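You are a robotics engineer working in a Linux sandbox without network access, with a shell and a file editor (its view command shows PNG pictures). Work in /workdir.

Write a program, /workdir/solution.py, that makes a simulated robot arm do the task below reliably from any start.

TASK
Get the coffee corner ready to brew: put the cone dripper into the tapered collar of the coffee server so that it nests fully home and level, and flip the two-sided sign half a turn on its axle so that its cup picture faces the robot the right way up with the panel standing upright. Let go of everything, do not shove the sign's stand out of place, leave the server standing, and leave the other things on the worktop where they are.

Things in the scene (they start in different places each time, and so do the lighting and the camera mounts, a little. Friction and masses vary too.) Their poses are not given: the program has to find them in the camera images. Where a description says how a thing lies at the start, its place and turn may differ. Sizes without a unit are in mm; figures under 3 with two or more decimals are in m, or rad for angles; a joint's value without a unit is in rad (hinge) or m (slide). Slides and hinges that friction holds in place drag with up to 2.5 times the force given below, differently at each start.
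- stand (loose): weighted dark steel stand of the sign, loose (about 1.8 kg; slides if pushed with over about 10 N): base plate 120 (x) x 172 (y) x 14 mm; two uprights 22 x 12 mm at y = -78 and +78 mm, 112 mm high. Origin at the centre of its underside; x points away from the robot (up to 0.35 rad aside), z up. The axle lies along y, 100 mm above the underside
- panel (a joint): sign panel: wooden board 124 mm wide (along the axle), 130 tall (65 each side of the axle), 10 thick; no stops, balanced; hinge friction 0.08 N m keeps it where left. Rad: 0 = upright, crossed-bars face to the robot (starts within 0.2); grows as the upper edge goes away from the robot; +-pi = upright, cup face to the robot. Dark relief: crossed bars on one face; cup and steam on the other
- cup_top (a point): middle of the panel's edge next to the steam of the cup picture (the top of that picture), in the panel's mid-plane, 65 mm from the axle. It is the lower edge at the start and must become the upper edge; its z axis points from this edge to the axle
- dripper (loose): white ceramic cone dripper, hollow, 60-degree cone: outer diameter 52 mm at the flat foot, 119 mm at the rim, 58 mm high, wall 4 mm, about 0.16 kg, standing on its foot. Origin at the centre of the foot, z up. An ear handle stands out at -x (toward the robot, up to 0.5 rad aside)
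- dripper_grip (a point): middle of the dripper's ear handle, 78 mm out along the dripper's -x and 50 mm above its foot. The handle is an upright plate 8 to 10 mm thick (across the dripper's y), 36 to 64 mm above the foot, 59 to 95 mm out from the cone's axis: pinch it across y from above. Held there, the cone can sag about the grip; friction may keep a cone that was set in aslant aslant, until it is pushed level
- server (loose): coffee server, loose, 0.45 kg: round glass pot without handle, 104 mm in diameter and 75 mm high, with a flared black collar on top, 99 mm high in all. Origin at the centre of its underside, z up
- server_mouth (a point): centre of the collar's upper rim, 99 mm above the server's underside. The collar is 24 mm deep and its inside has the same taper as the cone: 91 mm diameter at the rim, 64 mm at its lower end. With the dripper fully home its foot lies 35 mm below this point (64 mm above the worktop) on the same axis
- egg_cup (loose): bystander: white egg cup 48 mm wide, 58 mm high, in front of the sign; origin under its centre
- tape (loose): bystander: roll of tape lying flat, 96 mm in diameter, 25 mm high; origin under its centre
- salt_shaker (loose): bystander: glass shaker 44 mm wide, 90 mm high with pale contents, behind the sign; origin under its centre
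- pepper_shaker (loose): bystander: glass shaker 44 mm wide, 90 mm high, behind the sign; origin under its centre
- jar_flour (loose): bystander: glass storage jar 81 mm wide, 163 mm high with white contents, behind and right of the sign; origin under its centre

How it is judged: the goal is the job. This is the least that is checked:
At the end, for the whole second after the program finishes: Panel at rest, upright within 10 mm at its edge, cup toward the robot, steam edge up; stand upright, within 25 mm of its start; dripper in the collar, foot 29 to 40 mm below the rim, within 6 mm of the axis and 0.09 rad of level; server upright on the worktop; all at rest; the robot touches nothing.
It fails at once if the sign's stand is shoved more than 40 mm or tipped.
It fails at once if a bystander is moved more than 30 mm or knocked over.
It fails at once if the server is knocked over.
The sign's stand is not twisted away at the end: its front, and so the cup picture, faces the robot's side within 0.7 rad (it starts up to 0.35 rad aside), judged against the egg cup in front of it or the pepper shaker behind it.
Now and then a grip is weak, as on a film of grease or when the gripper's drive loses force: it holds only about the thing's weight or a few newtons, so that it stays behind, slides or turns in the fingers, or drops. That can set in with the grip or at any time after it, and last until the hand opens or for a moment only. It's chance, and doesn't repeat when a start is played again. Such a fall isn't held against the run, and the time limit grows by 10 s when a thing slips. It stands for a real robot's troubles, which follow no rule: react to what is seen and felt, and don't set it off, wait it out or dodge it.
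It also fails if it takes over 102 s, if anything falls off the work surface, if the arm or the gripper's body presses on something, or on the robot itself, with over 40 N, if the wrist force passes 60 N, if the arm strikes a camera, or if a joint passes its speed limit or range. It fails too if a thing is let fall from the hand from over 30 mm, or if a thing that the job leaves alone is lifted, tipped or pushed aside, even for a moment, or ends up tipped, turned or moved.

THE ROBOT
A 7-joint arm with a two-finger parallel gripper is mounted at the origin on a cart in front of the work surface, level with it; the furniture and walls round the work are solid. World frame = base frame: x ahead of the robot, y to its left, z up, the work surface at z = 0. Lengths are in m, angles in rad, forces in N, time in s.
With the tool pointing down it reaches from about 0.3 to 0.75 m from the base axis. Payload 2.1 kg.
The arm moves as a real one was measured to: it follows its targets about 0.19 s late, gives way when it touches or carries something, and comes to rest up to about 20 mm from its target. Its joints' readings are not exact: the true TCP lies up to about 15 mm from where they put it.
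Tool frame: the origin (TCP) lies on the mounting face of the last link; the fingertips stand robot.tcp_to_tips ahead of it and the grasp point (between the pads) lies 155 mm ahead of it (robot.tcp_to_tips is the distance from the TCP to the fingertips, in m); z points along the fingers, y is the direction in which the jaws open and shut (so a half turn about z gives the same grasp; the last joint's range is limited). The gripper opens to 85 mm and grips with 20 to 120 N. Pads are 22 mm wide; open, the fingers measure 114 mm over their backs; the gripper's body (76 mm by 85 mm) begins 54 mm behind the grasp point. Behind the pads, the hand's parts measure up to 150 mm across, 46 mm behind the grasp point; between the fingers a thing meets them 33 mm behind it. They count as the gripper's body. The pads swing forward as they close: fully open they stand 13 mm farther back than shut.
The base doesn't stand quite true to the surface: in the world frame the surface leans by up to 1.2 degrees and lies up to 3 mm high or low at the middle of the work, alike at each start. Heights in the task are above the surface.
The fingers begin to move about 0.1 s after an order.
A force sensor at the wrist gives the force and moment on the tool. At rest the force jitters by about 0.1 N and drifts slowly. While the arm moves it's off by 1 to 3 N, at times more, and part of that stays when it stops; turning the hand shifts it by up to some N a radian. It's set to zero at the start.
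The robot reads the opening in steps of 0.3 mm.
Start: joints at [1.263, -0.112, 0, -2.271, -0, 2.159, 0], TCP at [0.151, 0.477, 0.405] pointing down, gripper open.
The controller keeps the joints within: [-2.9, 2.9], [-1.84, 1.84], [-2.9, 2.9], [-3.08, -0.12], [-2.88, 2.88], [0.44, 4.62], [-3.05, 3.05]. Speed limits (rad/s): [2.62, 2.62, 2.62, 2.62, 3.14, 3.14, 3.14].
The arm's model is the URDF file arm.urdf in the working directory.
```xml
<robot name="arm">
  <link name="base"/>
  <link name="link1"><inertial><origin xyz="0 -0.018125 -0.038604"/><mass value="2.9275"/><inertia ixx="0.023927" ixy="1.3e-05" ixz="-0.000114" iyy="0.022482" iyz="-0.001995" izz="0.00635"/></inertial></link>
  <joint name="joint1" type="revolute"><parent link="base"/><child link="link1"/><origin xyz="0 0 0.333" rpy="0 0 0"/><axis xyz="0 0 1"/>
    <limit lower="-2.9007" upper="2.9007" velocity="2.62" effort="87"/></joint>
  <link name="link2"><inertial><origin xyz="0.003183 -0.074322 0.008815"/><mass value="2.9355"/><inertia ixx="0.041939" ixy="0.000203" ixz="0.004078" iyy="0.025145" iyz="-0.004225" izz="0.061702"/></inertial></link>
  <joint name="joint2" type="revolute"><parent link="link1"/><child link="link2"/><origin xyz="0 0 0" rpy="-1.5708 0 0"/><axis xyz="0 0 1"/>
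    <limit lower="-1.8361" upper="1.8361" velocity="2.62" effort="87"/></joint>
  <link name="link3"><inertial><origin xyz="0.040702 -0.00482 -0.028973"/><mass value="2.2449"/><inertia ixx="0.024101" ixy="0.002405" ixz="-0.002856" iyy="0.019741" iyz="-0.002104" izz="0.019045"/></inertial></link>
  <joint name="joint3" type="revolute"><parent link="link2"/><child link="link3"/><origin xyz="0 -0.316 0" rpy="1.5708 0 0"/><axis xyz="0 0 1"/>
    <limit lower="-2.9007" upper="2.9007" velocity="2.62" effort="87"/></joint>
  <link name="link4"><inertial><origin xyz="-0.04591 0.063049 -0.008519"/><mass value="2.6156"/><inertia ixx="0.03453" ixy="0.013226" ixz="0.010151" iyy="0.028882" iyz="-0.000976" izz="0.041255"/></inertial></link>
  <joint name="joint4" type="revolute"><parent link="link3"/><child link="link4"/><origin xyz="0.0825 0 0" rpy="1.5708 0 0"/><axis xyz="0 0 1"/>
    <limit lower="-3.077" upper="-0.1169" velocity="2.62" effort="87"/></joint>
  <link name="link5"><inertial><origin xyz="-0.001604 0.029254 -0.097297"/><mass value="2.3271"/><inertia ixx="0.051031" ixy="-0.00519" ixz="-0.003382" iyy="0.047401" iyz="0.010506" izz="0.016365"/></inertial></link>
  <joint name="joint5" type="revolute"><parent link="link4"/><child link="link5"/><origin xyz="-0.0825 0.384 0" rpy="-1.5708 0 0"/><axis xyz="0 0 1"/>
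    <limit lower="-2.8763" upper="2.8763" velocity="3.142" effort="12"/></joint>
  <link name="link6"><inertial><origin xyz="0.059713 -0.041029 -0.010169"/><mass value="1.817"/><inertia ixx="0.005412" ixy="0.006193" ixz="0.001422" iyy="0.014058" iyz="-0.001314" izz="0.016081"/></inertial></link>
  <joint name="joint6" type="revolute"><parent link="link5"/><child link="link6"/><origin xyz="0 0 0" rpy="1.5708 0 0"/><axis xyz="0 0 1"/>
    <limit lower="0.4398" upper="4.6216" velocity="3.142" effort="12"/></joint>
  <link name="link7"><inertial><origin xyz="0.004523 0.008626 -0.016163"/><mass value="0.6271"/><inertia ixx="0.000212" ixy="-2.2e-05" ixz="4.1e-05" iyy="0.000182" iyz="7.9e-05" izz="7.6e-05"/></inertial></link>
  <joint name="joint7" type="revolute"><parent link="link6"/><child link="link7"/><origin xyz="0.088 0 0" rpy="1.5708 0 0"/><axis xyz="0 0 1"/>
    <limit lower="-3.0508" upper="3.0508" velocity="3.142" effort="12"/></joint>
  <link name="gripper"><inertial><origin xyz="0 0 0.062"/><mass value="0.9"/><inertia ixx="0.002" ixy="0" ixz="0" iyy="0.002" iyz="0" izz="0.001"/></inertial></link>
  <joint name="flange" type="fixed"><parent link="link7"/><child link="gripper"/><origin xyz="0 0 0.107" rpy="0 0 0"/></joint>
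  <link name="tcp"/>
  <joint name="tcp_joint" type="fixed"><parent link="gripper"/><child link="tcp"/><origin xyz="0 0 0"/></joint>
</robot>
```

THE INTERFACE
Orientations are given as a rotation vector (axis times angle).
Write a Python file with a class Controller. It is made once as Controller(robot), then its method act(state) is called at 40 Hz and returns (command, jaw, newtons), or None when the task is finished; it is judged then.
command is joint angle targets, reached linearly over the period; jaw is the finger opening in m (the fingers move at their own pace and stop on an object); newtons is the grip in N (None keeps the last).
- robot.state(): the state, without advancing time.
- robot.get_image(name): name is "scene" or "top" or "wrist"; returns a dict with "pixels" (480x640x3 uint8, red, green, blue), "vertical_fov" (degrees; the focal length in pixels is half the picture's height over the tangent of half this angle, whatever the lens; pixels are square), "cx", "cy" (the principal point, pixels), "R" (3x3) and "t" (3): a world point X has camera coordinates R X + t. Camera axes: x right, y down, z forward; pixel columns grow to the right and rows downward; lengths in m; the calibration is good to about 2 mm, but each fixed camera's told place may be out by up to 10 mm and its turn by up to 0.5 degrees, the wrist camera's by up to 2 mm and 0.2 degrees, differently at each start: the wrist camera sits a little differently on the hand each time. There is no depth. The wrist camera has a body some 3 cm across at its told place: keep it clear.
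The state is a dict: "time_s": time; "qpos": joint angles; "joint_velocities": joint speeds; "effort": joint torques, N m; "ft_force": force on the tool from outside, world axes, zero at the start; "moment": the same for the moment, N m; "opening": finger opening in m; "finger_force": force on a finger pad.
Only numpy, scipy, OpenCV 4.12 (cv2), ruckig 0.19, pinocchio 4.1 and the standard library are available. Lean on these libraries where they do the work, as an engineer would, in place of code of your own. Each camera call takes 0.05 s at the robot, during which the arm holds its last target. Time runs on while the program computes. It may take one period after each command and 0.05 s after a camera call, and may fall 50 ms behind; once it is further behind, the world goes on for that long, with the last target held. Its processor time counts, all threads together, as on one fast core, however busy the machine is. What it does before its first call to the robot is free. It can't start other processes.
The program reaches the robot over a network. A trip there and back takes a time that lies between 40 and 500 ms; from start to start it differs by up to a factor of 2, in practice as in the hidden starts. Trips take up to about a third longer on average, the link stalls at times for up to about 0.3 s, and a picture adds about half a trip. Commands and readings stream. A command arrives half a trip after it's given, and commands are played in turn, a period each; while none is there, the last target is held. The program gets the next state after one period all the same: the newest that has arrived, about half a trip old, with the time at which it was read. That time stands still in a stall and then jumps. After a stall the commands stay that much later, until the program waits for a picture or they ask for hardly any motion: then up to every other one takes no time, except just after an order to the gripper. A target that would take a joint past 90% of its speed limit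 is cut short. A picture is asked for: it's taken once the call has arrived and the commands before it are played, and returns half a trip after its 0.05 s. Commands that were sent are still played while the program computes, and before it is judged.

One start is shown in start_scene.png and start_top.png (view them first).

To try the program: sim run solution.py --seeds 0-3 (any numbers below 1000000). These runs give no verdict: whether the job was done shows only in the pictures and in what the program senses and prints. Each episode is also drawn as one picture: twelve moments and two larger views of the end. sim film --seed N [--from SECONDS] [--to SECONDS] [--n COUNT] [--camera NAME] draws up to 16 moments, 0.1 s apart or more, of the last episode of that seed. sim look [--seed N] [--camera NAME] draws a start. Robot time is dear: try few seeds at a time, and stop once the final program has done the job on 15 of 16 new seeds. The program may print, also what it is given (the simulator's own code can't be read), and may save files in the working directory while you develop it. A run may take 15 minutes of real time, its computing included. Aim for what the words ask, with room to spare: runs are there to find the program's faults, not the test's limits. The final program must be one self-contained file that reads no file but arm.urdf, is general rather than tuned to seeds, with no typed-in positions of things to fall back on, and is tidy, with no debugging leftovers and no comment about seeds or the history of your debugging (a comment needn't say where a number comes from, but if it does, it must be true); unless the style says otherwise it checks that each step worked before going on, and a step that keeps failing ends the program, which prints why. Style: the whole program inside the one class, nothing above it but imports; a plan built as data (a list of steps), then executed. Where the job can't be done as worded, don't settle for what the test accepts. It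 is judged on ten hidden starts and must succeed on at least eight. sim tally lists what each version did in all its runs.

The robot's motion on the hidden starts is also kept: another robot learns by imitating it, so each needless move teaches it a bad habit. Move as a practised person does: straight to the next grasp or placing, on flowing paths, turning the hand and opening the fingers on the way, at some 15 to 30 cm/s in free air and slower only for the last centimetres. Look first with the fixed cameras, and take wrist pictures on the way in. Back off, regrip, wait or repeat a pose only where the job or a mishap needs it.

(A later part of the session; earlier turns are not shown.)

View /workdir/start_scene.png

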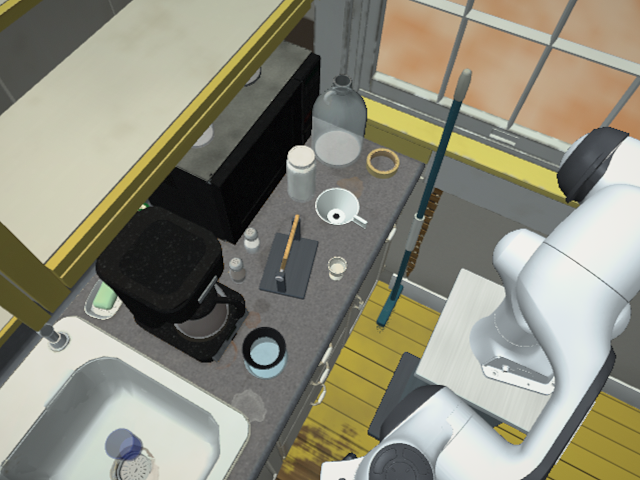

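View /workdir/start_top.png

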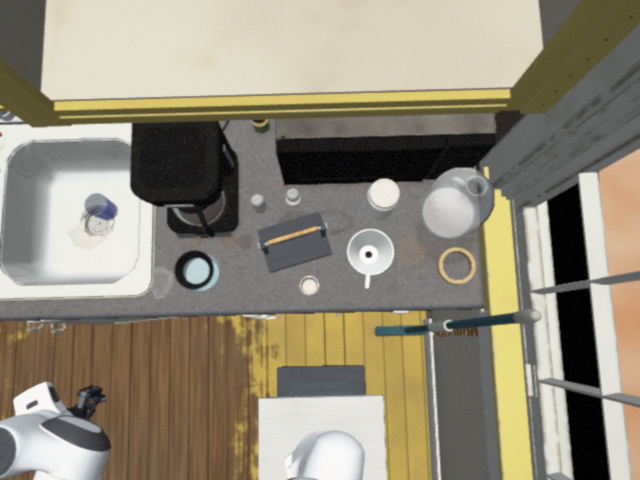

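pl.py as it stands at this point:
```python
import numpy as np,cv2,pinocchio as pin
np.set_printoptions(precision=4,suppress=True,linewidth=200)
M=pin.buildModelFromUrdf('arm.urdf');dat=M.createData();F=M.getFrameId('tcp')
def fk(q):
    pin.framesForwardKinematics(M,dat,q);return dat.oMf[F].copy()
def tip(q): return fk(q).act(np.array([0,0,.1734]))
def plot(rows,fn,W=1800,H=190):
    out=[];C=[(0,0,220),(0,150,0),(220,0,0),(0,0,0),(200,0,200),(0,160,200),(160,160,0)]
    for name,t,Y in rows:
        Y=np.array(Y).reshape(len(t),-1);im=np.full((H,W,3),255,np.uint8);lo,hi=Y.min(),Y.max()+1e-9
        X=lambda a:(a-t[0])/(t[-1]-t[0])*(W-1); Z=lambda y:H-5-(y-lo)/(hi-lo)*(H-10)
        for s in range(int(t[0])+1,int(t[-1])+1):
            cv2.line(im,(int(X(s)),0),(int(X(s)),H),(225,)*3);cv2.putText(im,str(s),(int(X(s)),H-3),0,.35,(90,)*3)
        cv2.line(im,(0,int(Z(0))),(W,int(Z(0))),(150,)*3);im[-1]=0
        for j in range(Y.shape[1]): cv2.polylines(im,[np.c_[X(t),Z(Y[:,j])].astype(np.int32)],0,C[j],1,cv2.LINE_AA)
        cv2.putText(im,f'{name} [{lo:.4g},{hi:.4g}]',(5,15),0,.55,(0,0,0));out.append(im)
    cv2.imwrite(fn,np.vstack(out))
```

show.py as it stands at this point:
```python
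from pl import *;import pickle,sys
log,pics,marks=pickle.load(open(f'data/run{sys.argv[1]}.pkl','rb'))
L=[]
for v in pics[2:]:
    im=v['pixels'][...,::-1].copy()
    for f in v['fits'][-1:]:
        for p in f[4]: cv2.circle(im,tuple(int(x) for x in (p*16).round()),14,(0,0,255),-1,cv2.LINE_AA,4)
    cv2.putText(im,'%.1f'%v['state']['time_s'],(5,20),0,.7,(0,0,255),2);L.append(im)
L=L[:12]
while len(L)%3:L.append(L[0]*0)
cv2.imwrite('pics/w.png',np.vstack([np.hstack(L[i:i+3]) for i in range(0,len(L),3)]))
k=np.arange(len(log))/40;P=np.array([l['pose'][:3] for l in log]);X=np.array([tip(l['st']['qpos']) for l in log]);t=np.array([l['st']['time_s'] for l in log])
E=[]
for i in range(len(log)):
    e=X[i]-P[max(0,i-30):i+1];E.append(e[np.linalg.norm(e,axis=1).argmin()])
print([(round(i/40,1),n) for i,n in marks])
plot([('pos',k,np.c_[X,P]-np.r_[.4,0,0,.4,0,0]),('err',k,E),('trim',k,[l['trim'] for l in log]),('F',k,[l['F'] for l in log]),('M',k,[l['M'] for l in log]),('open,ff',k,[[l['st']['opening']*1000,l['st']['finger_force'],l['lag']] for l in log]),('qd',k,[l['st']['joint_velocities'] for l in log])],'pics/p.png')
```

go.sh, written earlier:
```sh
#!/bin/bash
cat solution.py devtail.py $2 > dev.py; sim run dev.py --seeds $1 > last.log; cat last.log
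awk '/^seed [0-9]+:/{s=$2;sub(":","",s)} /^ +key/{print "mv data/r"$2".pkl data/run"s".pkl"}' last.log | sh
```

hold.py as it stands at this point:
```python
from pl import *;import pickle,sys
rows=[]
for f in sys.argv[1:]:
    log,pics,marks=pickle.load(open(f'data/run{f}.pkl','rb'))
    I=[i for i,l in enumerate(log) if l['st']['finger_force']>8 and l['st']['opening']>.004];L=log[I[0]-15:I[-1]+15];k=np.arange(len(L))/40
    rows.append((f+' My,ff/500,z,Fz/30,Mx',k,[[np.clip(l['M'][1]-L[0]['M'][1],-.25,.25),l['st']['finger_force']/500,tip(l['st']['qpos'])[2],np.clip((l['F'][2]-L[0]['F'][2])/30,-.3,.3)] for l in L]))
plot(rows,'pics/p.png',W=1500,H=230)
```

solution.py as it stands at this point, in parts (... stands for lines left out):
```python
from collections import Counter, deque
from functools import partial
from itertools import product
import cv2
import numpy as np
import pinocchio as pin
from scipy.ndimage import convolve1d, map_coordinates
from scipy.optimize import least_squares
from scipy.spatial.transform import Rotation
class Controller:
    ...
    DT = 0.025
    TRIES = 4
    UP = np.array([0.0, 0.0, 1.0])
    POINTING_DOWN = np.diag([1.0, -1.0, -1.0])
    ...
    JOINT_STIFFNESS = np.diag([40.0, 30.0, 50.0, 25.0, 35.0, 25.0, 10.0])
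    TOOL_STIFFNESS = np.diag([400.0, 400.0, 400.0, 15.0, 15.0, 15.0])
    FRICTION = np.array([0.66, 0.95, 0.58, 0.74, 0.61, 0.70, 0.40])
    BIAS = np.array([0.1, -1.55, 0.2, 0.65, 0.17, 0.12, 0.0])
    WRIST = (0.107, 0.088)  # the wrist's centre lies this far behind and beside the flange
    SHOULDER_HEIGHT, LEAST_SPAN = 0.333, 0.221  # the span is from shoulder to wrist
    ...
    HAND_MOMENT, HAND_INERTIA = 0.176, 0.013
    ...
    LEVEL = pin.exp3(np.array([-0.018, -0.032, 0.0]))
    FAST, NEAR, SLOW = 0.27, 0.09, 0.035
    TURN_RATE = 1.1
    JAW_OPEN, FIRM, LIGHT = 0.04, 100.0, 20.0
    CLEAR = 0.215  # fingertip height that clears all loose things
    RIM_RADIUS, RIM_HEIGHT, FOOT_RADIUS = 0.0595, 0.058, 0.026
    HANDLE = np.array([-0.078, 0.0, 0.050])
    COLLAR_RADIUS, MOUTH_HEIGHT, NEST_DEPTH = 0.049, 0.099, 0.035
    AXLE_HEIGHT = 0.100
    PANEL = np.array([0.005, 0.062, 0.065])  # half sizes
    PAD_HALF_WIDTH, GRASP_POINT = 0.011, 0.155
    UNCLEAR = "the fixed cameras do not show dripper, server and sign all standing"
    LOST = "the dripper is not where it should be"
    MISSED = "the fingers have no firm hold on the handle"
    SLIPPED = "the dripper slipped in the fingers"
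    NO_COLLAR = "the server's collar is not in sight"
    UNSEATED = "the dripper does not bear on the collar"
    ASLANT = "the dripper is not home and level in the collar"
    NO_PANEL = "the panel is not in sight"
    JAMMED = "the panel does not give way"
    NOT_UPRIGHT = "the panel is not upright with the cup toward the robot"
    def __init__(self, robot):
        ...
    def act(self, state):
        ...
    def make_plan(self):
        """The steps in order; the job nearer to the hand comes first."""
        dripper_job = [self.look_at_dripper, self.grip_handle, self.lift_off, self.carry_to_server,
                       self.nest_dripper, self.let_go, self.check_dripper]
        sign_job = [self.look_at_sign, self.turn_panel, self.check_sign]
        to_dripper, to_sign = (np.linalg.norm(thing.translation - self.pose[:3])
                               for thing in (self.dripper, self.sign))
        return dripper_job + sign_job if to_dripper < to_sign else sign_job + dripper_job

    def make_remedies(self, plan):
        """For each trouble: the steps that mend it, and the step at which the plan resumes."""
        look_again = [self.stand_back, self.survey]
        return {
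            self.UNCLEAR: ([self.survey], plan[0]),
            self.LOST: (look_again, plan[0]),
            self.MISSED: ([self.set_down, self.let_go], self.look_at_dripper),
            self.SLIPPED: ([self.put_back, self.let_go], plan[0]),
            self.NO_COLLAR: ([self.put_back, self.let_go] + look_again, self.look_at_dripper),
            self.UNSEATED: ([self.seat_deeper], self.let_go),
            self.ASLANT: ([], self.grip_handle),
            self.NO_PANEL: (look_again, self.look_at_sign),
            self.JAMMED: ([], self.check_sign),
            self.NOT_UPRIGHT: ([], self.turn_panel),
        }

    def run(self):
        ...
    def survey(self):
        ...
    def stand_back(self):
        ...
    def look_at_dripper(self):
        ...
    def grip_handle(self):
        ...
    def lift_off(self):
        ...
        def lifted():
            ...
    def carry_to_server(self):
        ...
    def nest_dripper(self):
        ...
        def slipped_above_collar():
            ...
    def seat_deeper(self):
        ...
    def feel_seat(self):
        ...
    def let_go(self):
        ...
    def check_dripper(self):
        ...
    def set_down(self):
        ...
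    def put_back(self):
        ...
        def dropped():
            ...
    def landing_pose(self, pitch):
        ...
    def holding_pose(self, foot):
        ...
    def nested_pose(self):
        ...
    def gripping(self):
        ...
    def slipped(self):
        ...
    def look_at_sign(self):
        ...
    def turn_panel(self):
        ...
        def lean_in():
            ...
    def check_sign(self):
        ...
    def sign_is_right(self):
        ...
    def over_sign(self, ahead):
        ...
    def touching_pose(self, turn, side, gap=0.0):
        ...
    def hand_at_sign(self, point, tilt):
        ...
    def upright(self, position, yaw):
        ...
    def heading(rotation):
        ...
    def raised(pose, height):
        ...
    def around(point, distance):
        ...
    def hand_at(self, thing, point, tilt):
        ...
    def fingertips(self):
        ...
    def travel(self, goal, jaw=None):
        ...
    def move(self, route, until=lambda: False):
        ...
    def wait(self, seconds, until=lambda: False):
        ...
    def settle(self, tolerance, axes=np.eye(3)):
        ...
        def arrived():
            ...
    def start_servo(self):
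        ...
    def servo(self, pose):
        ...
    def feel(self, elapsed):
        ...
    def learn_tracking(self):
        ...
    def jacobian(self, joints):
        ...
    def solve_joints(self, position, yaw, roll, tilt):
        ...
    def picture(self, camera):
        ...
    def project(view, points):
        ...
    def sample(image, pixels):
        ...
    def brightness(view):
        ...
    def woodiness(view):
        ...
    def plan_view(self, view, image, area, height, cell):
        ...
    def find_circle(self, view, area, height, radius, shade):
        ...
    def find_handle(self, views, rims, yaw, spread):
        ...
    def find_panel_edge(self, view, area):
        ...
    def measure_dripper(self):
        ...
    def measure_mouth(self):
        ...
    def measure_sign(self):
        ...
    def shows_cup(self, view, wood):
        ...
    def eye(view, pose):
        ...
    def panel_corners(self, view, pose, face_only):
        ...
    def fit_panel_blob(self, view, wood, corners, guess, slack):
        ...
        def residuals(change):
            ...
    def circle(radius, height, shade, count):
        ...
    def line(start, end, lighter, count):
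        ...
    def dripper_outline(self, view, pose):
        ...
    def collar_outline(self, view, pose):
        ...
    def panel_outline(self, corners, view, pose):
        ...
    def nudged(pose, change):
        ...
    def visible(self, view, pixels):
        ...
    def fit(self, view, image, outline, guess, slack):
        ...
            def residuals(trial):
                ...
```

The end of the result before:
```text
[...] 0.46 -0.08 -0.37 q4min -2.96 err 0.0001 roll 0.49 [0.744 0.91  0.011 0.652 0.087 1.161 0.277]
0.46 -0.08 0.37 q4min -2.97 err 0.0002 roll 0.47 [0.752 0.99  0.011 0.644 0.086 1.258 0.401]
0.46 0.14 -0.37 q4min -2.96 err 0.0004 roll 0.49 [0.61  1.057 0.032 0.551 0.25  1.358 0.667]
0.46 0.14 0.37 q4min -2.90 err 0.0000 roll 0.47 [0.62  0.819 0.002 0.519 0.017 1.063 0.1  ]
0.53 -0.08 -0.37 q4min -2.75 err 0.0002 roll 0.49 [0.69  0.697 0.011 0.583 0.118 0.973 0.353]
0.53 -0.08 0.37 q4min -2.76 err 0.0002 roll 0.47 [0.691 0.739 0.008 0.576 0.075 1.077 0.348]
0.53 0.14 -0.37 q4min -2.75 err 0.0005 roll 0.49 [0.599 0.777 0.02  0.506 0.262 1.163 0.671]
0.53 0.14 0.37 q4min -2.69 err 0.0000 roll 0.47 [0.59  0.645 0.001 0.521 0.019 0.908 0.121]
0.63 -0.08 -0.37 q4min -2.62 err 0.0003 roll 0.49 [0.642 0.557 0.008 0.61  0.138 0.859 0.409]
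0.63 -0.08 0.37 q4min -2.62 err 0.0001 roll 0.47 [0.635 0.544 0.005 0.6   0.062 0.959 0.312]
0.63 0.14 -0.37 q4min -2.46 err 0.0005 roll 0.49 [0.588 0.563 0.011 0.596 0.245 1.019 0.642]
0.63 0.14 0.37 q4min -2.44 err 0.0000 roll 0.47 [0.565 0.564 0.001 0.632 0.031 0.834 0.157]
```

```bash
cd /workdir; ./go.sh 164,151,125,116,165,112 | grep -v -e drawn -e printed -e key | sed 's/(forces.*limit)//'
```

```text
seed 164: ran (24.48 s, 0.26 s of it while the program computed)
  peaks : {'wrist_N': 3.73, 'joint_speed': 0.41}
    0.8 survey [0.449 0.265 0.   ] -0.16 [ 0.466 -0.231  0.099] [0.4375 0.0895 0.1   ] -0.25
    3.2 look_at_dripper  [dripper [ 0.4688  0.2677 -0.0022] 0.99]
    6.6 lift_off M 0.102
    9.6 carry_to_server minM 0.074 [collar [ 0.4761 -0.2382  0.1049] 1.00]
    13.9 look_at_dripper  [dripper [ 0.4748 -0.2405  0.0665] 0.97]
    13.9 check_dripper rel [-0.0013 -0.0024 -0.0384] slant [-0.0021  0.0043] [dripper [ 0.4748 -0.2405  0.0665] 0.97]
    16.1 look_at_sign turn 0.133 cup False [panel [0.4618 0.0884 0.0973] 0.96]
    23.0 check_sign turn 0.061 cup True [panel [0.4624 0.0877 0.0984] 0.99]
    Done: the dripper is nested and the sign shows the cup
seed 151: ran (25.08 s, 0.19 s of it while the program computed)
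  peaks : {'wrist_N': 3.99, 'joint_speed': 0.34}
    0.8 survey [0.436 0.275 0.   ] -0.04 [ 0.482 -0.2    0.099] [ 0.598 -0.008  0.1  ] 0.15
    3.4 look_at_dripper  [dripper [ 0.4565  0.2654 -0.0029] 0.95]
    7.0 lift_off M 0.088
    9.8 carry_to_server minM 0.063 [collar [ 0.4917 -0.2187  0.1067] 0.98]
    14.7 look_at_dripper  [dripper [ 0.4902 -0.2233  0.0656] 0.98]
    14.7 check_dripper rel [-0.0014 -0.0046 -0.0412] slant [0.003  0.0052] [dripper [ 0.4902 -0.2233  0.0656] 0.98]
    16.7 look_at_sign turn 0.016 cup False [panel [ 0.6132 -0.025   0.1032] 1.00]
    23.6 check_sign turn -0.016 cup True [panel [ 0.6134 -0.0248  0.1023] 0.99]
    Done: the dripper is nested and the sign shows the cup
seed 125: ran (23.89 s, 0.23 s of it while the program computed)
  peaks : {'wrist_N': 8.86, 'joint_speed': 0.4}
    0.5 survey [ 0.45  -0.323  0.   ] -0.16 [0.461 0.3   0.099] [0.448  0.0715 0.1   ] -0.20
    3.4 look_at_sign turn 0.162 cup False [panel [0.4722 0.069  0.0972] 0.96]
    10.0 check_sign turn 0.054 cup True [panel [0.4718 0.0692 0.0979] 0.99]
    12.2 look_at_dripper  [dripper [ 0.4555 -0.3287  0.0016] 0.91]
    15.3 lift_off M 0.124
    18.4 carry_to_server minM 0.115 [collar [0.4716 0.3017 0.0991] 0.98]
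    22.5 look_at_dripper  [dripper [0.4768 0.3019 0.063 ] 0.94]
    22.5 check_dripper rel [ 0.0052  0.0002 -0.0362] slant [-0.0059 -0.0027] [dripper [0.4768 0.3019 0.063 ] 0.94]
    Done: the dripper is nested and the sign shows the cup
seed 116: ran (29.19 s, 0.32 s of it while the program computed)
  peaks : {'wrist_N': 11.5, 'joint_speed': 0.34}
    0.7 survey [0.455 0.206 0.   ] -0.50 [ 0.449 -0.339  0.099] [0.5365 0.0385 0.1   ] 0.30
    3.4 look_at_dripper  [dripper [ 0.4713  0.199  -0.0031] 0.91]
    6.7 lift_off M 0.117
    9.7 carry_to_server minM 0.104 [collar [ 0.4602 -0.359   0.1005] 0.89]
    13.7 look_at_dripper  [dripper [ 0.4593 -0.3625  0.0671] 0.90]
    13.7 check_dripper rel [-0.0009 -0.0035 -0.0335] slant [-0.0062  0.006 ] [dripper [ 0.4593 -0.3625  0.0671] 0.90]
    16.1 look_at_sign turn -0.000 cup False [panel [0.5529 0.025  0.0862] 0.80] [panel [0.5516 0.0247 0.0984] 1.00]
    23.0 check_sign turn 0.133 cup True [panel [0.5464 0.0211 0.0817] 0.80] [panel [0.5434 0.0206 0.0973] 1.00]
    check_sign: the panel is not upright with the cup toward the robot
    27.7 check_sign turn 0.023 cup True [panel [0.5445 0.0207 0.0859] 0.81] [panel [0.5429 0.0204 0.098 ] 1.00]
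    Done: the dripper is nested and the sign shows the cup
seed 165: ran (59.73 s, 0.26 s of it while the program computed)
  peaks : {'wrist_N': 6.72, 'joint_speed': 0.49}
    0.7 survey [ 0.471 -0.111  0.   ] 0.78 [0.429 0.296 0.099] [ 0.583  -0.0275  0.1   ] 0.30
    4.2 look_at_sign turn -0.138 cup False [panel [ 0.5863 -0.036   0.1005] 0.98]
    11.2 check_sign turn -0.040 cup True [panel [ 0.5861 -0.0358  0.1002] 1.00]
    12.6 look_at_dripper  [dripper [ 0.4767 -0.119  -0.0024] 0.92]
    16.0 lift_off M 0.080
    18.6 carry_to_server minM 0.046 [collar [0.4369 0.2996 0.0959] 1.00]
    nest_dripper: the dripper slipped in the fingers
    25.7 put_back 
    28.3 look_at_sign turn -0.042 cup True [panel [ 0.5863 -0.0365  0.0997] 1.00]
    28.3 check_sign turn -0.042 cup True
    29.9 look_at_dripper  [dripper [ 0.4693 -0.1311 -0.0024] 0.94]
    33.3 lift_off M 0.092
    35.9 carry_to_server minM 0.058 [collar [0.4369 0.2995 0.0958] 1.00]
    nest_dripper: the dripper slipped in the fingers
    43.8 put_back 
    46.5 look_at_sign turn -0.042 cup True [panel [ 0.5863 -0.0365  0.0997] 0.99]
    46.5 check_sign turn -0.042 cup True
    48.1 look_at_dripper  [dripper [ 0.4672 -0.1472 -0.0024] 0.92]
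    51.5 lift_off M 0.094
    54.1 carry_to_server minM 0.055 [collar [0.4369 0.2996 0.0959] 1.00]
    58.2 look_at_dripper  [dripper [0.4442 0.301  0.0592] 0.96]
    58.2 check_dripper rel [ 0.0073  0.0014 -0.0367] slant [-0.0044 -0.0039] [dripper [0.4442 0.301  0.0592] 0.96]
    Done: the dripper is nested and the sign shows the cup
seed 112: ran (39.38 s, 0.3 s of it while the program computed)
  peaks : {'wrist_N': 9.23, 'joint_speed': 0.38}
    0.8 survey [0.449 0.219 0.   ] 0.06 [ 0.448 -0.146  0.099] [0.5815 0.0025 0.1   ] -0.35
    3.2 look_at_dripper  [dripper [ 0.455   0.2134 -0.0019] 0.93]
    6.0 lift_off M -0.032
    lift_off: the fingers have no firm hold on the handle
    6.5 set_down 
    8.5 look_at_dripper  [dripper [ 0.4553  0.2121 -0.0022] 0.92]
    11.3 lift_off M 0.019
    lift_off: the fingers have no firm hold on the handle
    11.8 set_down 
    13.8 look_at_dripper  [dripper [ 0.4538  0.2107 -0.002 ] 0.94]
    17.7 lift_off M 0.105
    20.2 carry_to_server minM 0.089 [collar [ 0.4497 -0.155   0.1028] 0.98]
    24.5 look_at_dripper  [dripper [ 0.449  -0.1576  0.0656] 0.86]
    24.5 check_dripper rel [-0.0006 -0.0025 -0.0372] slant [-0.016   0.0065] [dripper [ 0.449  -0.1576  0.0656] 0.86]
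    26.4 look_at_sign turn 0.170 cup False [panel [ 0.5976 -0.0091  0.0997] 0.93]
    32.8 check_sign turn 0.255 cup True [panel [ 0.59   -0.0079  0.1002] 0.81] [panel [ 0.5833 -0.0052  0.1253] 0.64]
    check_sign: the panel is not upright with the cup toward the robot
    37.8 check_sign turn -0.049 cup True [panel [ 0.5891 -0.0078  0.1009] 0.98]
    Done: the dripper is nested and the sign shows the cup
6 run
```

```bash
cd /workdir; mkdir -p data/b2; cp data/run1??.pkl data/b2; cat > stroke.py <<'E'
from pl import *;import pickle,sys
rows=[];ims=[]
for f in sys.argv[1:]:
    log,pics,marks=pickle.load(open(f'data/run{f}.pkl','rb'))
    a=[i for i,n in marks if n=='turn_panel'][0];b=[i for i,n in marks if n=='check_sign'][0]+30
    T=pin.SE3([v for v in pics if v['i']==a][-1]['fits'][-1][2]);yaw=np.arctan2(-T.rotation[0,1],T.rotation[1,1]);R=pin.rpy.rpyToMatrix(0,0,yaw)
    L=log[a:b];X=np.array([R.T@(tip(l['st']['qpos'])-T.translation) for l in L]);P=np.array([R.T@(l['pose'][:3]-T.translation) for l in L]);Fo=np.array([R.T@(l['F']-L[5]['F']) for l in L])
    im=np.full((620,450,3),255,np.uint8);px=lambda p:(int(280+p[0]*3500),int(400-p[2]*3500))
    cv2.circle(im,px([0,0,0]),int(.065*3500),(200,)*3);cv2.circle(im,px([0,0,0]),4,(0,0,0))
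    for p,x,F_ in list(zip(P,X,Fo))[::2]:
        cv2.circle(im,px(p),1,(255,0,0));cv2.circle(im,px(x),2,(0,0,0),-1);cv2.line(im,px(x),px(x+F_*.003),(0,0,255))
    cv2.putText(im,f'{f} Fh {Fo[:,0].max():.1f} {Fo[:,0].min():.1f} Fz {Fo[:,2].min():.1f} {Fo[:,2].max():.1f}',(5,15),0,.5,(0,0,0));ims.append(im)
while len(ims)%4:ims.append(ims[0]*0)
cv2.imwrite('pics/z.png',np.vstack([np.hstack(ims[i:i+4]) for i in range(0,len(ims),4)]))
E
python3 stroke.py 164 151 125 116 165 112; python3 hold.py 165 112 151; cp pics/p.png pics/p4.png; python3 show.py 112
```

View /workdir/pics/z.png

View /workdir/pics/p4.png

View /workdir/pics/w.png

```text
[(0.0, 'survey'), (0.0, 'look_at_dripper'), (1.8, 'grip_handle'), (4.2, 'lift_off'), (4.5, 'set_down'), (5.0, 'let_go'), (5.3, 'look_at_dripper'), (6.5, 'grip_handle'), (9.1, 'lift_off'), (9.3, 'set_down'), (9.8, 'let_go'), (10.1, 'look_at_dripper'), (11.3, 'grip_handle'), (14.2, 'lift_off'), (15.2, 'carry_to_server'), (17.1, 'nest_dripper'), (19.6, 'let_go'), (19.9, 'check_dripper'), (19.9, 'look_at_dripper'), (20.9, 'look_at_sign'), (22.2, 'turn_panel'), (26.6, 'check_sign'), (28.1, 'turn_panel'), (31.7, 'check_sign')]
```

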